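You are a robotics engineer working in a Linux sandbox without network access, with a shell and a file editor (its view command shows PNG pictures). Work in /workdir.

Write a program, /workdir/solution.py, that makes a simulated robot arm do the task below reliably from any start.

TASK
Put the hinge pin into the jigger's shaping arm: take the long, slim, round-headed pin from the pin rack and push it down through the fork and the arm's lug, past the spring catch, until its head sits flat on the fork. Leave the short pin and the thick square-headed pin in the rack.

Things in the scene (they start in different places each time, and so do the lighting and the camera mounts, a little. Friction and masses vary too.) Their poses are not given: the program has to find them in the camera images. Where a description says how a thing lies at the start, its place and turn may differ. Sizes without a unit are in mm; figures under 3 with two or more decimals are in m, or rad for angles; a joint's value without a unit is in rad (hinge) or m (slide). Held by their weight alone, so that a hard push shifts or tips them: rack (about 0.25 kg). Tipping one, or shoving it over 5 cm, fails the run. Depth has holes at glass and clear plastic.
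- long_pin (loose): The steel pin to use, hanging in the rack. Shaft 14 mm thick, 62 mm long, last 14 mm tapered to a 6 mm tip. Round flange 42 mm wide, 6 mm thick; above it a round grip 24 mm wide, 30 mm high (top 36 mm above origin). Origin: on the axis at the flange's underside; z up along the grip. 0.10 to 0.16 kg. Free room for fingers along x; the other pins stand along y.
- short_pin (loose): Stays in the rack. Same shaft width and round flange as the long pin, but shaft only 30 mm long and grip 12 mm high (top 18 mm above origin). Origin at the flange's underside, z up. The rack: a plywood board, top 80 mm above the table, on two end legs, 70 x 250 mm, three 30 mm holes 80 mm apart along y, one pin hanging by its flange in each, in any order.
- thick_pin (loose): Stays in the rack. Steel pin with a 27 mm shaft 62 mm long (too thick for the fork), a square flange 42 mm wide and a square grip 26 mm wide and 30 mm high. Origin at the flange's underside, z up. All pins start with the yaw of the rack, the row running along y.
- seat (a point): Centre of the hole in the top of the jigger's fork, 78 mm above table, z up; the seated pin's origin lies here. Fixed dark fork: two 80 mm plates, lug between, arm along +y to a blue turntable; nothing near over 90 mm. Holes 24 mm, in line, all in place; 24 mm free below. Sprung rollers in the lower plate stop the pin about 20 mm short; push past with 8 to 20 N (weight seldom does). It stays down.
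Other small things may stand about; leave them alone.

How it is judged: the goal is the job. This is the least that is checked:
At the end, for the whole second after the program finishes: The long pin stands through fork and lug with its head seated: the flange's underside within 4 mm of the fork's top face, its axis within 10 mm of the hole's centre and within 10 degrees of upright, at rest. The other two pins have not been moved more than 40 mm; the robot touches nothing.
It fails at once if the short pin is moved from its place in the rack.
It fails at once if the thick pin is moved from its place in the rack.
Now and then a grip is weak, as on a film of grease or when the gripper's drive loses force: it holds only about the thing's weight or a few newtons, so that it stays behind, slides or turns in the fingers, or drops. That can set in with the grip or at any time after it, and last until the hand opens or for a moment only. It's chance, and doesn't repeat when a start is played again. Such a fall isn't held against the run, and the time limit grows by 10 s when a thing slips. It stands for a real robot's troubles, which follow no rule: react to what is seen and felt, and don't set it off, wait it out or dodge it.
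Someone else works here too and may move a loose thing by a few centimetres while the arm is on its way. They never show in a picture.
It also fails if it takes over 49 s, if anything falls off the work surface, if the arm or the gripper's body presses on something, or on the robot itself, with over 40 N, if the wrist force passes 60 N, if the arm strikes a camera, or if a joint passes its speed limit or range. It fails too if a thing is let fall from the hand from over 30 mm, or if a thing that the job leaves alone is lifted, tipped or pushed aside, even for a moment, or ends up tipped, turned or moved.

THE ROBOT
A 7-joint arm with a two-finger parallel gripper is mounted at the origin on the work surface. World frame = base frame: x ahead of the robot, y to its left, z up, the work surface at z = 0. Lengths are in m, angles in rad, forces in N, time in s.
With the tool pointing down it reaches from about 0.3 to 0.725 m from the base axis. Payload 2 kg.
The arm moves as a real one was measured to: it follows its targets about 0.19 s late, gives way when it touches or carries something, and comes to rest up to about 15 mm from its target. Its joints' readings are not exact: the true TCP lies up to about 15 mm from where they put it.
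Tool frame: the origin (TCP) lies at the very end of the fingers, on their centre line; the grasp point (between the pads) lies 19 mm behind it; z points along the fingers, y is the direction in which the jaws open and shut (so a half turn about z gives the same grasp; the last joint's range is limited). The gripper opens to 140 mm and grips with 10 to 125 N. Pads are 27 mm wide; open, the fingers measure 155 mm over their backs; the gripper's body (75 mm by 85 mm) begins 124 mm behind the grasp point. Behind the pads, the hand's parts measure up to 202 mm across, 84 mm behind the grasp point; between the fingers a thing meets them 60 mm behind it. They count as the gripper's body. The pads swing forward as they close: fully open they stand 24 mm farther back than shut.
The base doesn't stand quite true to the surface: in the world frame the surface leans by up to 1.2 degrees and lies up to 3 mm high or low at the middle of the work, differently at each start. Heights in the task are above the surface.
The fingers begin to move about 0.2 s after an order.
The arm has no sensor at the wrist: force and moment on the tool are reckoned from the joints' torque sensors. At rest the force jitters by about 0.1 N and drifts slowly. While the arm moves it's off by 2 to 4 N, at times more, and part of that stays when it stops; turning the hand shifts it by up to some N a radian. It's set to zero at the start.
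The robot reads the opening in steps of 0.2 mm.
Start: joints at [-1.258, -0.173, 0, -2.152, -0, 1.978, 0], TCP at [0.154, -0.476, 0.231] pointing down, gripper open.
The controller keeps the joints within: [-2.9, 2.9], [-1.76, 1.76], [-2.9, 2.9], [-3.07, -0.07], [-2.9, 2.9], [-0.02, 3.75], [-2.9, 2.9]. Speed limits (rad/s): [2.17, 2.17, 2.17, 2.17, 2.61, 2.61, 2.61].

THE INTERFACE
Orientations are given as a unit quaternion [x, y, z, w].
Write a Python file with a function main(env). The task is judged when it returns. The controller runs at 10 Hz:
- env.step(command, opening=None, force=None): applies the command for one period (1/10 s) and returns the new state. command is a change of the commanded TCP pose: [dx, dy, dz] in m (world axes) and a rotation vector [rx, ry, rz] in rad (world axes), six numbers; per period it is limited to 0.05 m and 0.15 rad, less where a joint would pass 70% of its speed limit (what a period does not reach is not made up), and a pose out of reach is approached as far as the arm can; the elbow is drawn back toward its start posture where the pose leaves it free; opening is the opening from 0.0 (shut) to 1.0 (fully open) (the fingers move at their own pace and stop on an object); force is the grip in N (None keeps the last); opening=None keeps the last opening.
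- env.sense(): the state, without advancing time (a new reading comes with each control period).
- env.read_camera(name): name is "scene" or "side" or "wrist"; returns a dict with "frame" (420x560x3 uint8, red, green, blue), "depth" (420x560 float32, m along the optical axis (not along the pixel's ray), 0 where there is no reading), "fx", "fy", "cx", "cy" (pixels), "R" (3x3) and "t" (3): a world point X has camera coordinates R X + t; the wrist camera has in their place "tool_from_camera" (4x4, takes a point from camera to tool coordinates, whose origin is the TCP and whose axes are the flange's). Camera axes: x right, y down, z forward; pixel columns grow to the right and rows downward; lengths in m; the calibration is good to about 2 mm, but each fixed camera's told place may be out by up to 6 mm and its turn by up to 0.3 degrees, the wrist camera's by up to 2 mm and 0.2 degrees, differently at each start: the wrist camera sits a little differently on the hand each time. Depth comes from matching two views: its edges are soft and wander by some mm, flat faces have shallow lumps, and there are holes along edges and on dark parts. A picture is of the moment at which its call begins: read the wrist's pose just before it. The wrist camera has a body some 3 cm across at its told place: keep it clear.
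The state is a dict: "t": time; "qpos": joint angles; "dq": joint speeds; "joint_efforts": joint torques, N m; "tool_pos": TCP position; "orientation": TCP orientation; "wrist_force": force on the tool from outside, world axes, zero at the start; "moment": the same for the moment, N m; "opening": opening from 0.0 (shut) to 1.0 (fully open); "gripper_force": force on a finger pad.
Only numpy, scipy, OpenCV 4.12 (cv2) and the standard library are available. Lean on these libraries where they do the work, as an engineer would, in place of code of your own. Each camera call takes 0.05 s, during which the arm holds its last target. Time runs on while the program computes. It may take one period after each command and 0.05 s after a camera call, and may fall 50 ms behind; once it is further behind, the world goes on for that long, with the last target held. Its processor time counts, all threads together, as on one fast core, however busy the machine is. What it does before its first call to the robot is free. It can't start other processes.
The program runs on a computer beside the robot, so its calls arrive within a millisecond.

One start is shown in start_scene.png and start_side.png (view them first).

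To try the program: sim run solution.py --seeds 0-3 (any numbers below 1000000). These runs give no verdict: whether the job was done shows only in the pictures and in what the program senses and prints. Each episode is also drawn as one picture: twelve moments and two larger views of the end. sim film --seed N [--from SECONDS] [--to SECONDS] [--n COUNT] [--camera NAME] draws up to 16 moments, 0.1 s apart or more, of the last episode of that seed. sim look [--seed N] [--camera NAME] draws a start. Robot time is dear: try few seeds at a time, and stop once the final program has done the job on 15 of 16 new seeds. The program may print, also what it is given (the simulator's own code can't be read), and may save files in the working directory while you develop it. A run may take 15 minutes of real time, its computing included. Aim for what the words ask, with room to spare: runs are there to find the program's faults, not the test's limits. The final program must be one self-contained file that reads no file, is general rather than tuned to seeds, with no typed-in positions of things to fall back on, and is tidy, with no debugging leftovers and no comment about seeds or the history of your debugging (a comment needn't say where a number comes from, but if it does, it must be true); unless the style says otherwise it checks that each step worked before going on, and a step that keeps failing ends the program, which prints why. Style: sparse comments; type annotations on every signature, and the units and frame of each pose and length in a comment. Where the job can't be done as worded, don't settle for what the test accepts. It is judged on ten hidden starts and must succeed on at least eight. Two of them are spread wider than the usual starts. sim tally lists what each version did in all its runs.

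View /workdir/start_scene.png

View /workdir/start_side.png

```bash
cd /workdir; ls -la; sim --help; sim run --help; sim look --help; sim film --help; python3 -V; nproc
```

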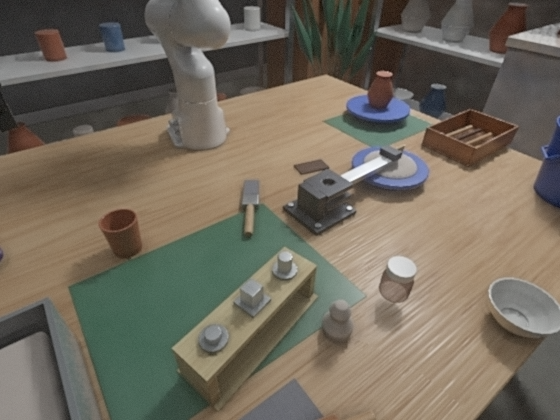

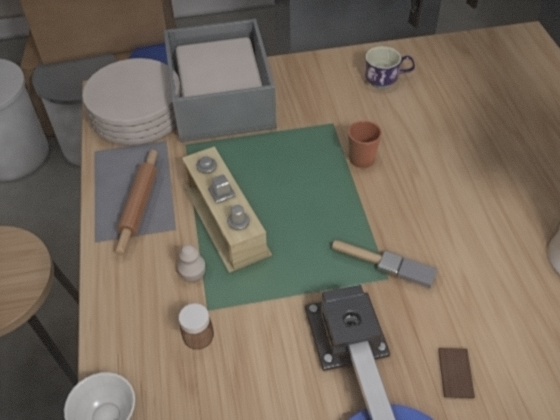

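```text
total 620
drwxr-xr-x  3 agent agent   4096 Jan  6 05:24 .
drwxr-xr-x 23 root  root    4096 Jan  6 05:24 ..
drwxr-xr-x  2 agent agent   4096 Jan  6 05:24 pics
-rw-r--r--  1 agent agent 335265 Jan  1  1970 start_scene.png
-rw-r--r--  1 agent agent 286676 Jan  1  1970 start_side.png
usage: sim [-h] {run,look,film,tally} ...

positional arguments:
  {run,look,film,tally}

options:
  -h, --help            show this help message and exit
usage: sim run [-h] [--seeds SEEDS] [--film] program

positional arguments:
  program

options:
  -h, --help     show this help message and exit
  --seeds SEEDS
  --film
usage: sim look [-h] [--seed SEED] [--camera CAMERA]

options:
  -h, --help       show this help message and exit
  --seed SEED
  --camera CAMERA
usage: sim film [-h] [--seed SEED] [--from START] [--to STOP] [--n N]
                [--camera CAMERA]

options:
  -h, --help       show this help message and exit
  --seed SEED
  --from START
  --to STOP
  --n N
  --camera CAMERA
Python 3.13.15
4
```

```bash
cd /workdir; mkdir -p data; cat > grab.py <<'E'
import numpy as np, pickle, time, os
def main(env):
    s=env.sense(); print({k:np.round(v,4) for k,v in s.items()})
    d={'s':s}
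    for n in ['scene','side','wrist']:
        d[n]=env.read_camera(n)
        print(n,{k:np.round(v,4) for k,v in d[n].items() if k not in('frame','depth')})
    i=0
    while os.path.exists(f'/workdir/data/start{i}.pkl'): i+=1
    pickle.dump(d,open(f'/workdir/data/start{i}.pkl','wb')); print(i)
E
sim run grab.py --seeds 0; ls data pics; for s in 1 2 3; do sim look --seed $s; done; sim tally; python3 -c "import cv2,scipy,matplotlib"
```

```text
seed 0: ran (1.45 s)
  peaks (forces smoothed over 0.04 s; joint_speed as a share of its limit): {'wrist_N': 0.07, 'joint_speed': 0.0}
  printed:
    {'t': np.float64(0.0), 'qpos': array([-1.2580e+00, -1.7430e-01,  3.0000e-04, -2.1510e+00, -0.0000e+00,
            1.9786e+00,  0.0000e+00]), 'dq': array([-0.0013, -0.0001, -0.0014, -0.0005,  0.0003,  0.0019,  0.0002]), 'joint_efforts': array([ -0.1314, -24.8727,  -0.3334,  23.7302,   0.6609,   2.4992,
            -0.0364]), 'tool_pos': array([ 0.1542, -0.4762,  0.232 ]), 'orientation': array([ 8.087e-01, -5.882e-01,  8.000e-04,  6.000e-04]), 'wrist_force': array([0., 0., 0.]), 'moment': array([-0.0022, -0.0014, -0.0033]), 'gripper_force': np.float64(0.0), 'opening': np.float64(0.9999)}
    scene {'fx': np.float64(348.5809), 'fy': np.float64(348.5809), 'cx': np.float64(274.8728), 'cy': np.float64(207.1211), 'R': array([[ 0.5942,  0.8042,  0.0114],
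           [ 0.5452, -0.3923, -0.7408],
           [-0.5913,  0.4464, -0.6716]]), 't': array([-0.2337, -0.2565,  1.0779])}
    side {'fx': np.float64(654.2475), 'fy': np.float64(654.2475), 'cx': np.float64(284.4157), 'cy': np.float64(211.0287), 'R': array([[-0.9839,  0.1781,  0.0173],
           [ 0.1282,  0.769 , -0.6263],
           [-0.1249, -0.614 , -0.7794]]), 't': array([0.5645, 0.0959, 1.2235])}
    wrist {'fx': np.float64(344.0816), 'fy': np.float64(344.0816), 'cx': np.float64(276.6135), 'cy': np.float64(208.466), 'tool_from_camera': array([[-5.000e-04,  9.685e-01,  2.489e-01, -8.380e-02],
           [-1.000e+00, -6.000e-04,  4.000e-04, -2.330e-02],
           [ 5.000e-04, -2.489e-01,  9.685e-01, -2.234e-01],
           [ 0.000e+00,  0.000e+00,  0.000e+00,  1.000e+00]])}
    0
1 run
data:
start0.pkl

pics:
picture: /workdir/pics/look_1.png
picture: /workdir/pics/look_2.png
picture: /workdir/pics/look_3.png
version 1, grab.py: 1 runs, on seeds 0; peak wrist force 0 N, highest fall 0 mm, largest shift of a thing to be left alone 0 mm
The program as it stands hasn't run.
Traceback (most recent call last):
  File "<string>", line 1, in <module>
    import cv2,scipy,matplotlib
ModuleNotFoundError: No module named 'matplotlib'
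```

```bash
cd /workdir; sim run grab.py --seeds 1-7 >/dev/null; python3 -c "
import pickle,cv2,numpy as np
for n in ['scene','side']:
    ims=[pickle.load(open(f'data/start{i}.pkl','rb'))[n]['frame'] for i in range(8)]
    ims.append(pickle.load(open(f'data/start0.pkl','rb'))['wrist']['frame'])
    cv2.imwrite(f'pics/all_{n}.png',np.vstack([np.hstack(ims[i:i+3]) for i in (0,3,6)])[...,::-1])
"
```

View /workdir/pics/all_scene.png

View /workdir/pics/all_side.png

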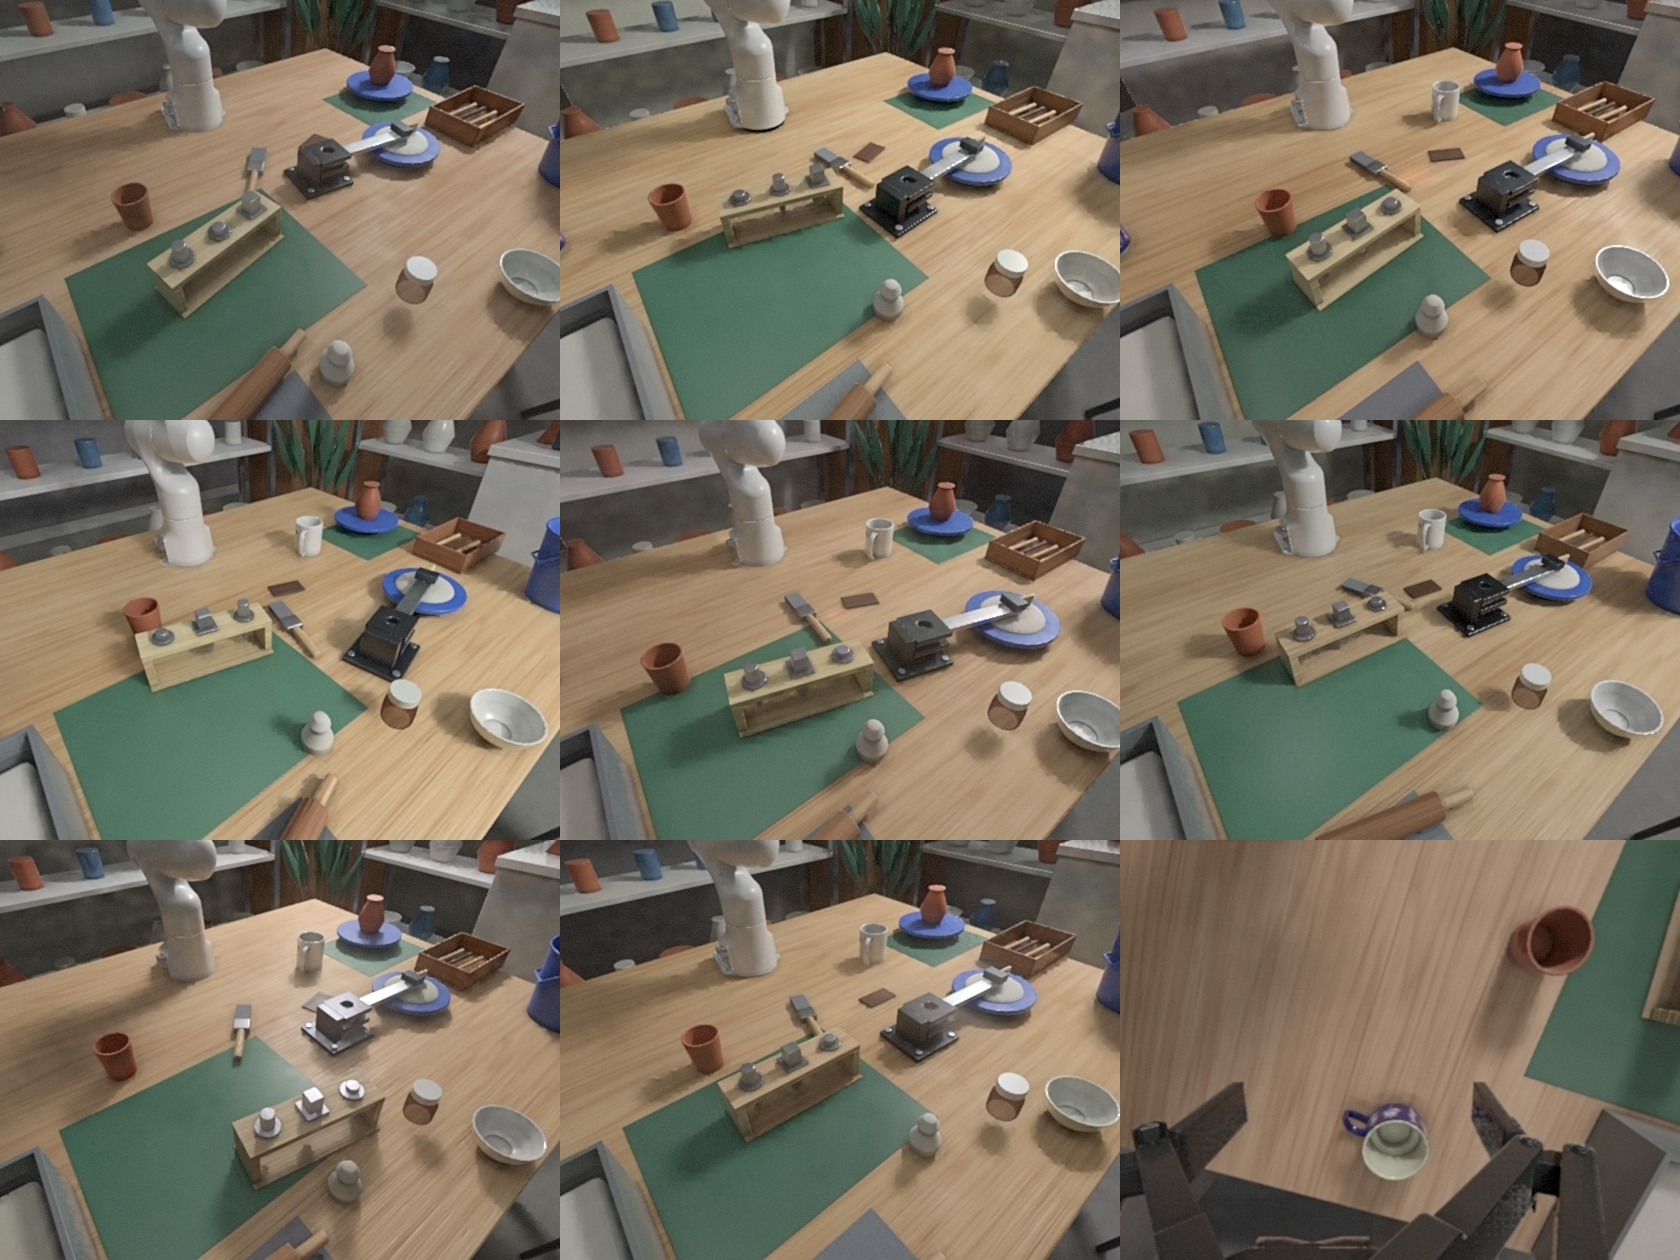

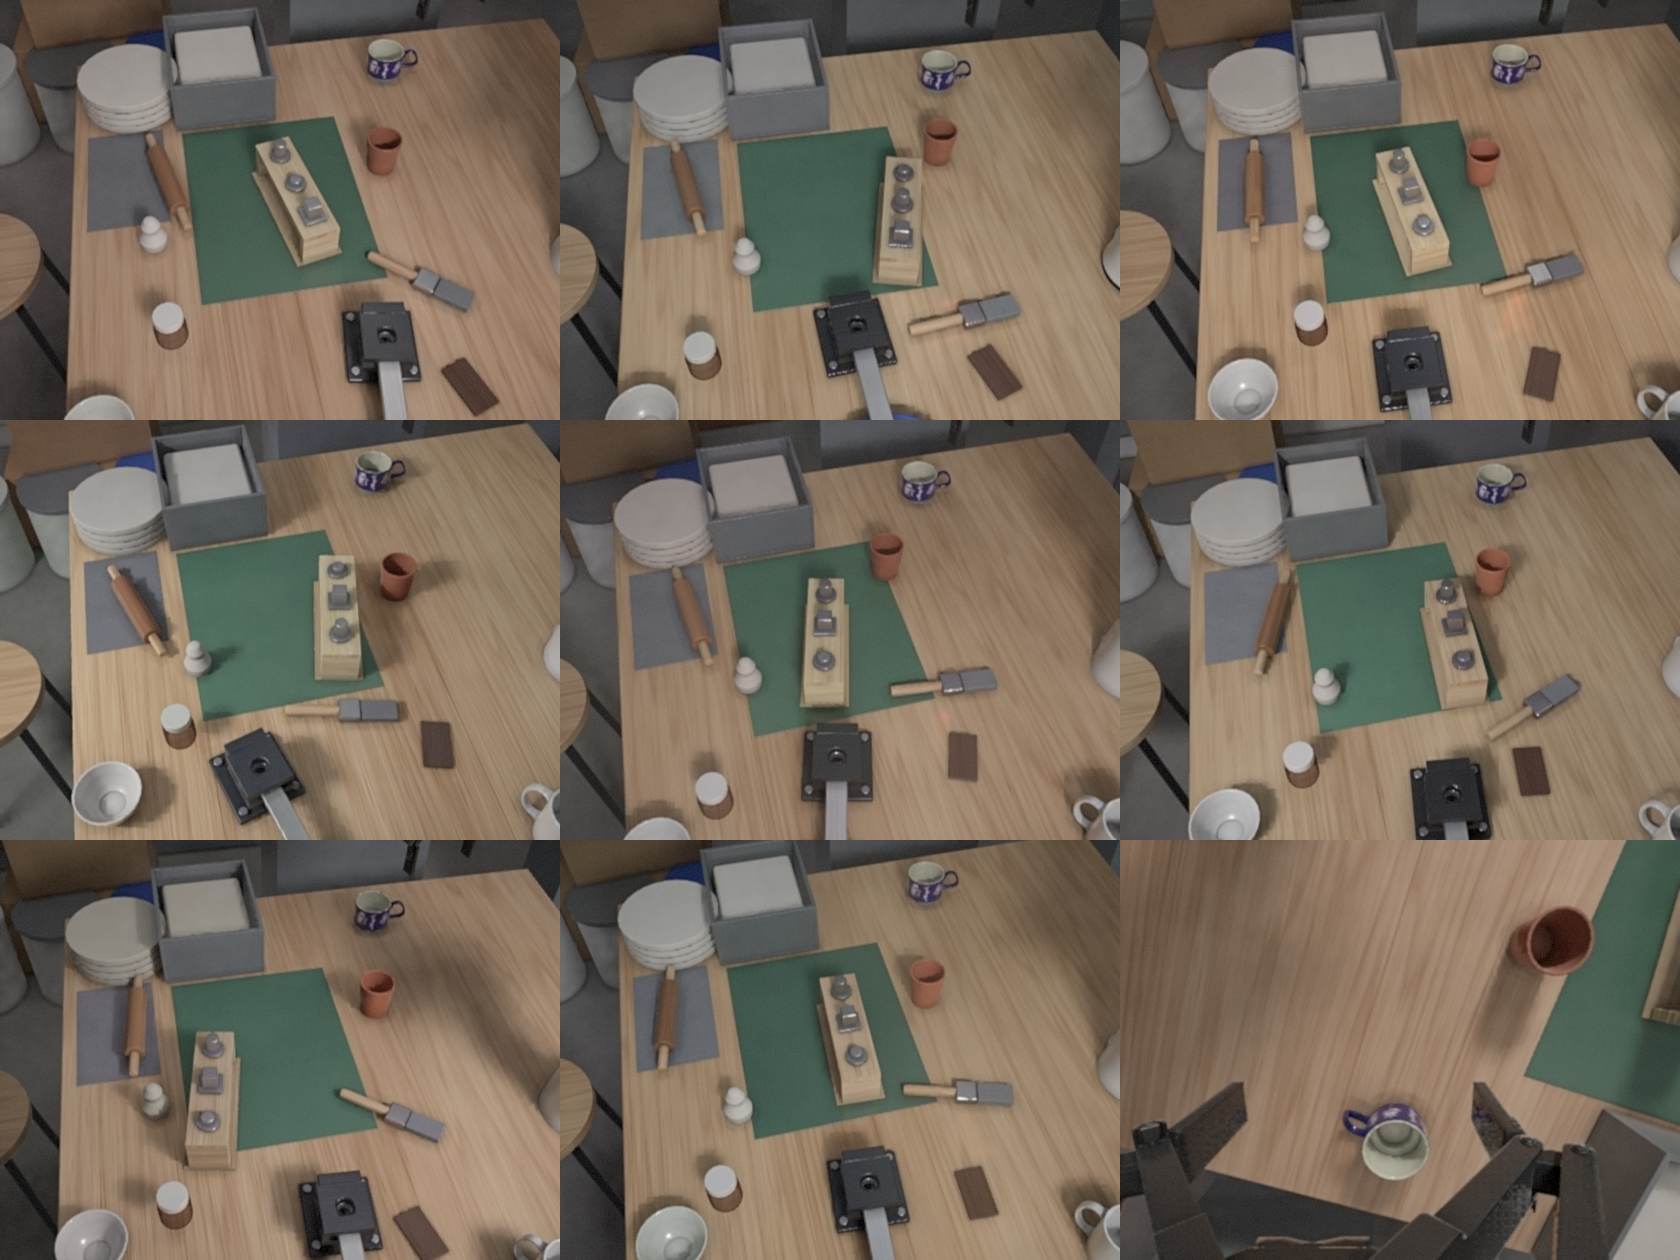

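```bash
cd /workdir; cat > viz.py <<'E'
import pickle,cv2,numpy as np
from scipy.spatial.transform import Rotation as Rot
def pose(c,s=None):
    if 'R' in c: return c['R'].T,-c['R'].T@c['t']
    R=Rot.from_quat(s['orientation']).as_matrix(); T=c['tool_from_camera']
    return R@T[:3,:3], s['tool_pos']+R@T[:3,3]
def cloud(c,s=None):
    v,u=np.mgrid[:420,:560]; z=c['depth']
    P=np.dstack([(u-c['cx'])/c['fx']*z,(v-c['cy'])/c['fy']*z,z])
    R,t=pose(c,s); return P@R.T+t
def hcol(c,s=None,lo=-.01,hi=.13):
    P=cloud(c,s); im=cv2.applyColorMap((np.clip((P[...,2]-lo)/(hi-lo),0,1)*255).astype(np.uint8),cv2.COLORMAP_TURBO); im[c['depth']==0]=0
    return im
E
python3 -c "
from viz import *
rows=[]
for i in (0,1,6):
    d=pickle.load(open(f'data/start{i}.pkl','rb'))
    rows.append(np.hstack([hcol(d[n],d['s']) for n in ['scene','side','wrist']]))
cv2.imwrite('pics/h.png',np.vstack(rows))
"
```

View /workdir/pics/h.png

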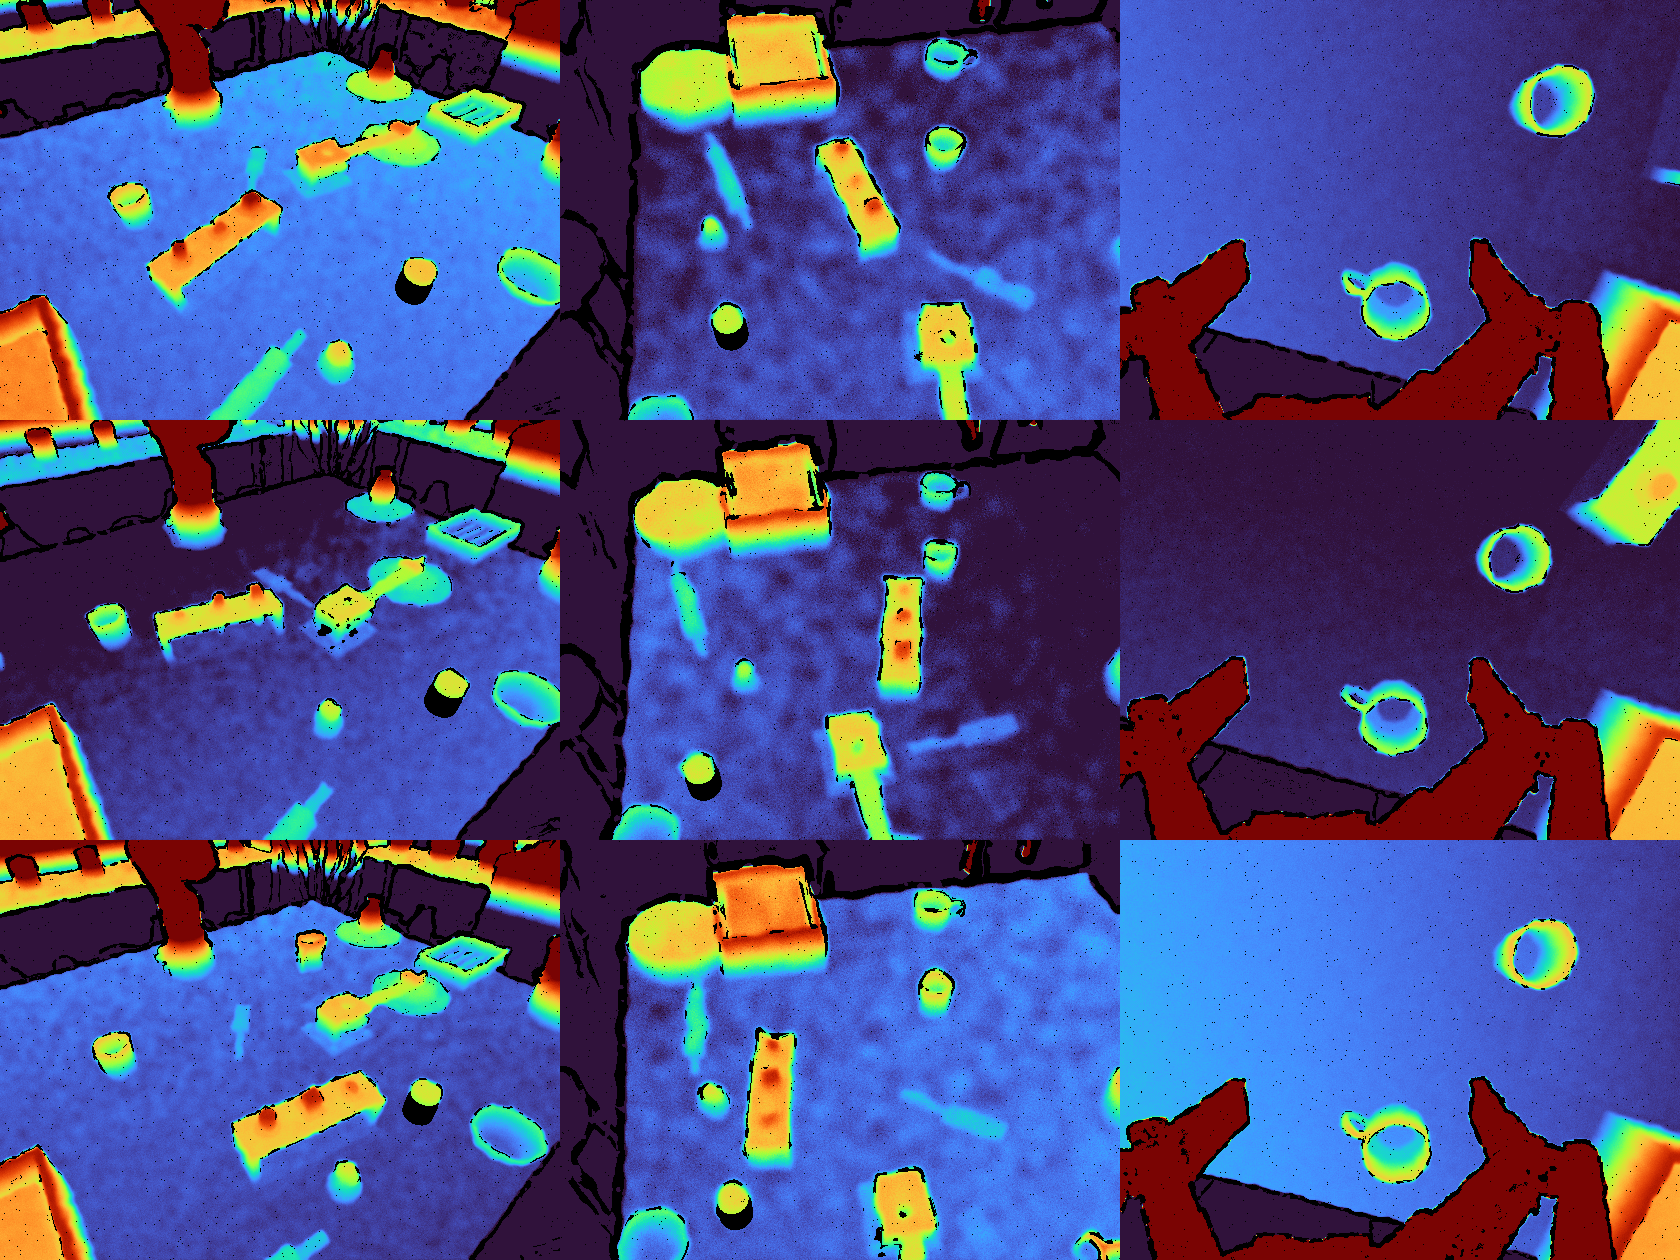

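```bash
cd /workdir; cat > td.py <<'E'
from viz import *
def plane(P):
    m=(P[:,0]>.25)&(P[:,0]<.8)&(abs(P[:,1])<.45)&(abs(P[:,2])<.03); Q=P[m][::7]
    A=np.c_[Q[:,:2],np.ones(len(Q))]; k=np.ones(len(Q),bool)
    for tol in (.01,.006,.004,.004):
        c=np.linalg.lstsq(A[k],Q[k,2],rcond=None)[0]; k=abs(A@c-Q[:,2])<tol
    return c
rows=[]
for i in range(8):
    d=pickle.load(open(f'data/start{i}.pkl','rb')); im=[]
    for n in ['scene','side']:
        P=cloud(d[n])[d[n]['depth']>0]; c=plane(P); print(i,n,np.round(c,4),round(c@[.5,0,1],4))
        h=P[:,2]-P[:,:2]@c[:2]-c[2]
        ij=((P[:,:2]-[.2,-.5])/.004).astype(int); ok=(ij>=0).all(1)&(ij[:,0]<160)&(ij[:,1]<250)
        H=np.full((160,250),-1.); np.maximum.at(H,tuple(ij[ok].T),h[ok])
        x=cv2.applyColorMap((np.clip(H/.13,0,1)*255).astype(np.uint8),cv2.COLORMAP_TURBO); x[H==-1]=0
        im.append(cv2.resize(x,None,fx=2,fy=2,interpolation=0))
    rows.append(np.hstack(im))
cv2.imwrite('pics/h.png',np.vstack([np.hstack(rows[i:i+2]) for i in (0,2,4,6)]))
E
python3 td.py
```

View /workdir/pics/h.png

```text
0 scene [-0.0045  0.0126  0.0152] 0.013
0 side [-0.004   0.0137  0.0024] 0.0005
1 scene [ 0.0194  0.0022 -0.0132] -0.0035
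1 side [ 0.0183 -0.0014 -0.0126] -0.0034
2 scene [ 0.004   0.0176 -0.0038] -0.0018
2 side [ 0.0084  0.0151 -0.0079] -0.0038
3 scene [-0.0161  0.0001  0.005 ] -0.003
3 side [-0.0212 -0.0027  0.0164] 0.0058
4 scene [-0.0143 -0.0044  0.0124] 0.0053
4 side [-0.0143 -0.0016  0.0077] 0.0006
5 scene [-0.0035  0.0137  0.0034] 0.0016
5 side [-0.0012  0.0181  0.0037] 0.0031
6 scene [-0.0119  0.0019  0.0095] 0.0036
6 side [-0.0117  0.0021  0.0133] 0.0074
7 scene [0.0068 0.0154 0.0021] 0.0055
7 side [ 0.0092  0.0153 -0.0054] -0.0009
```

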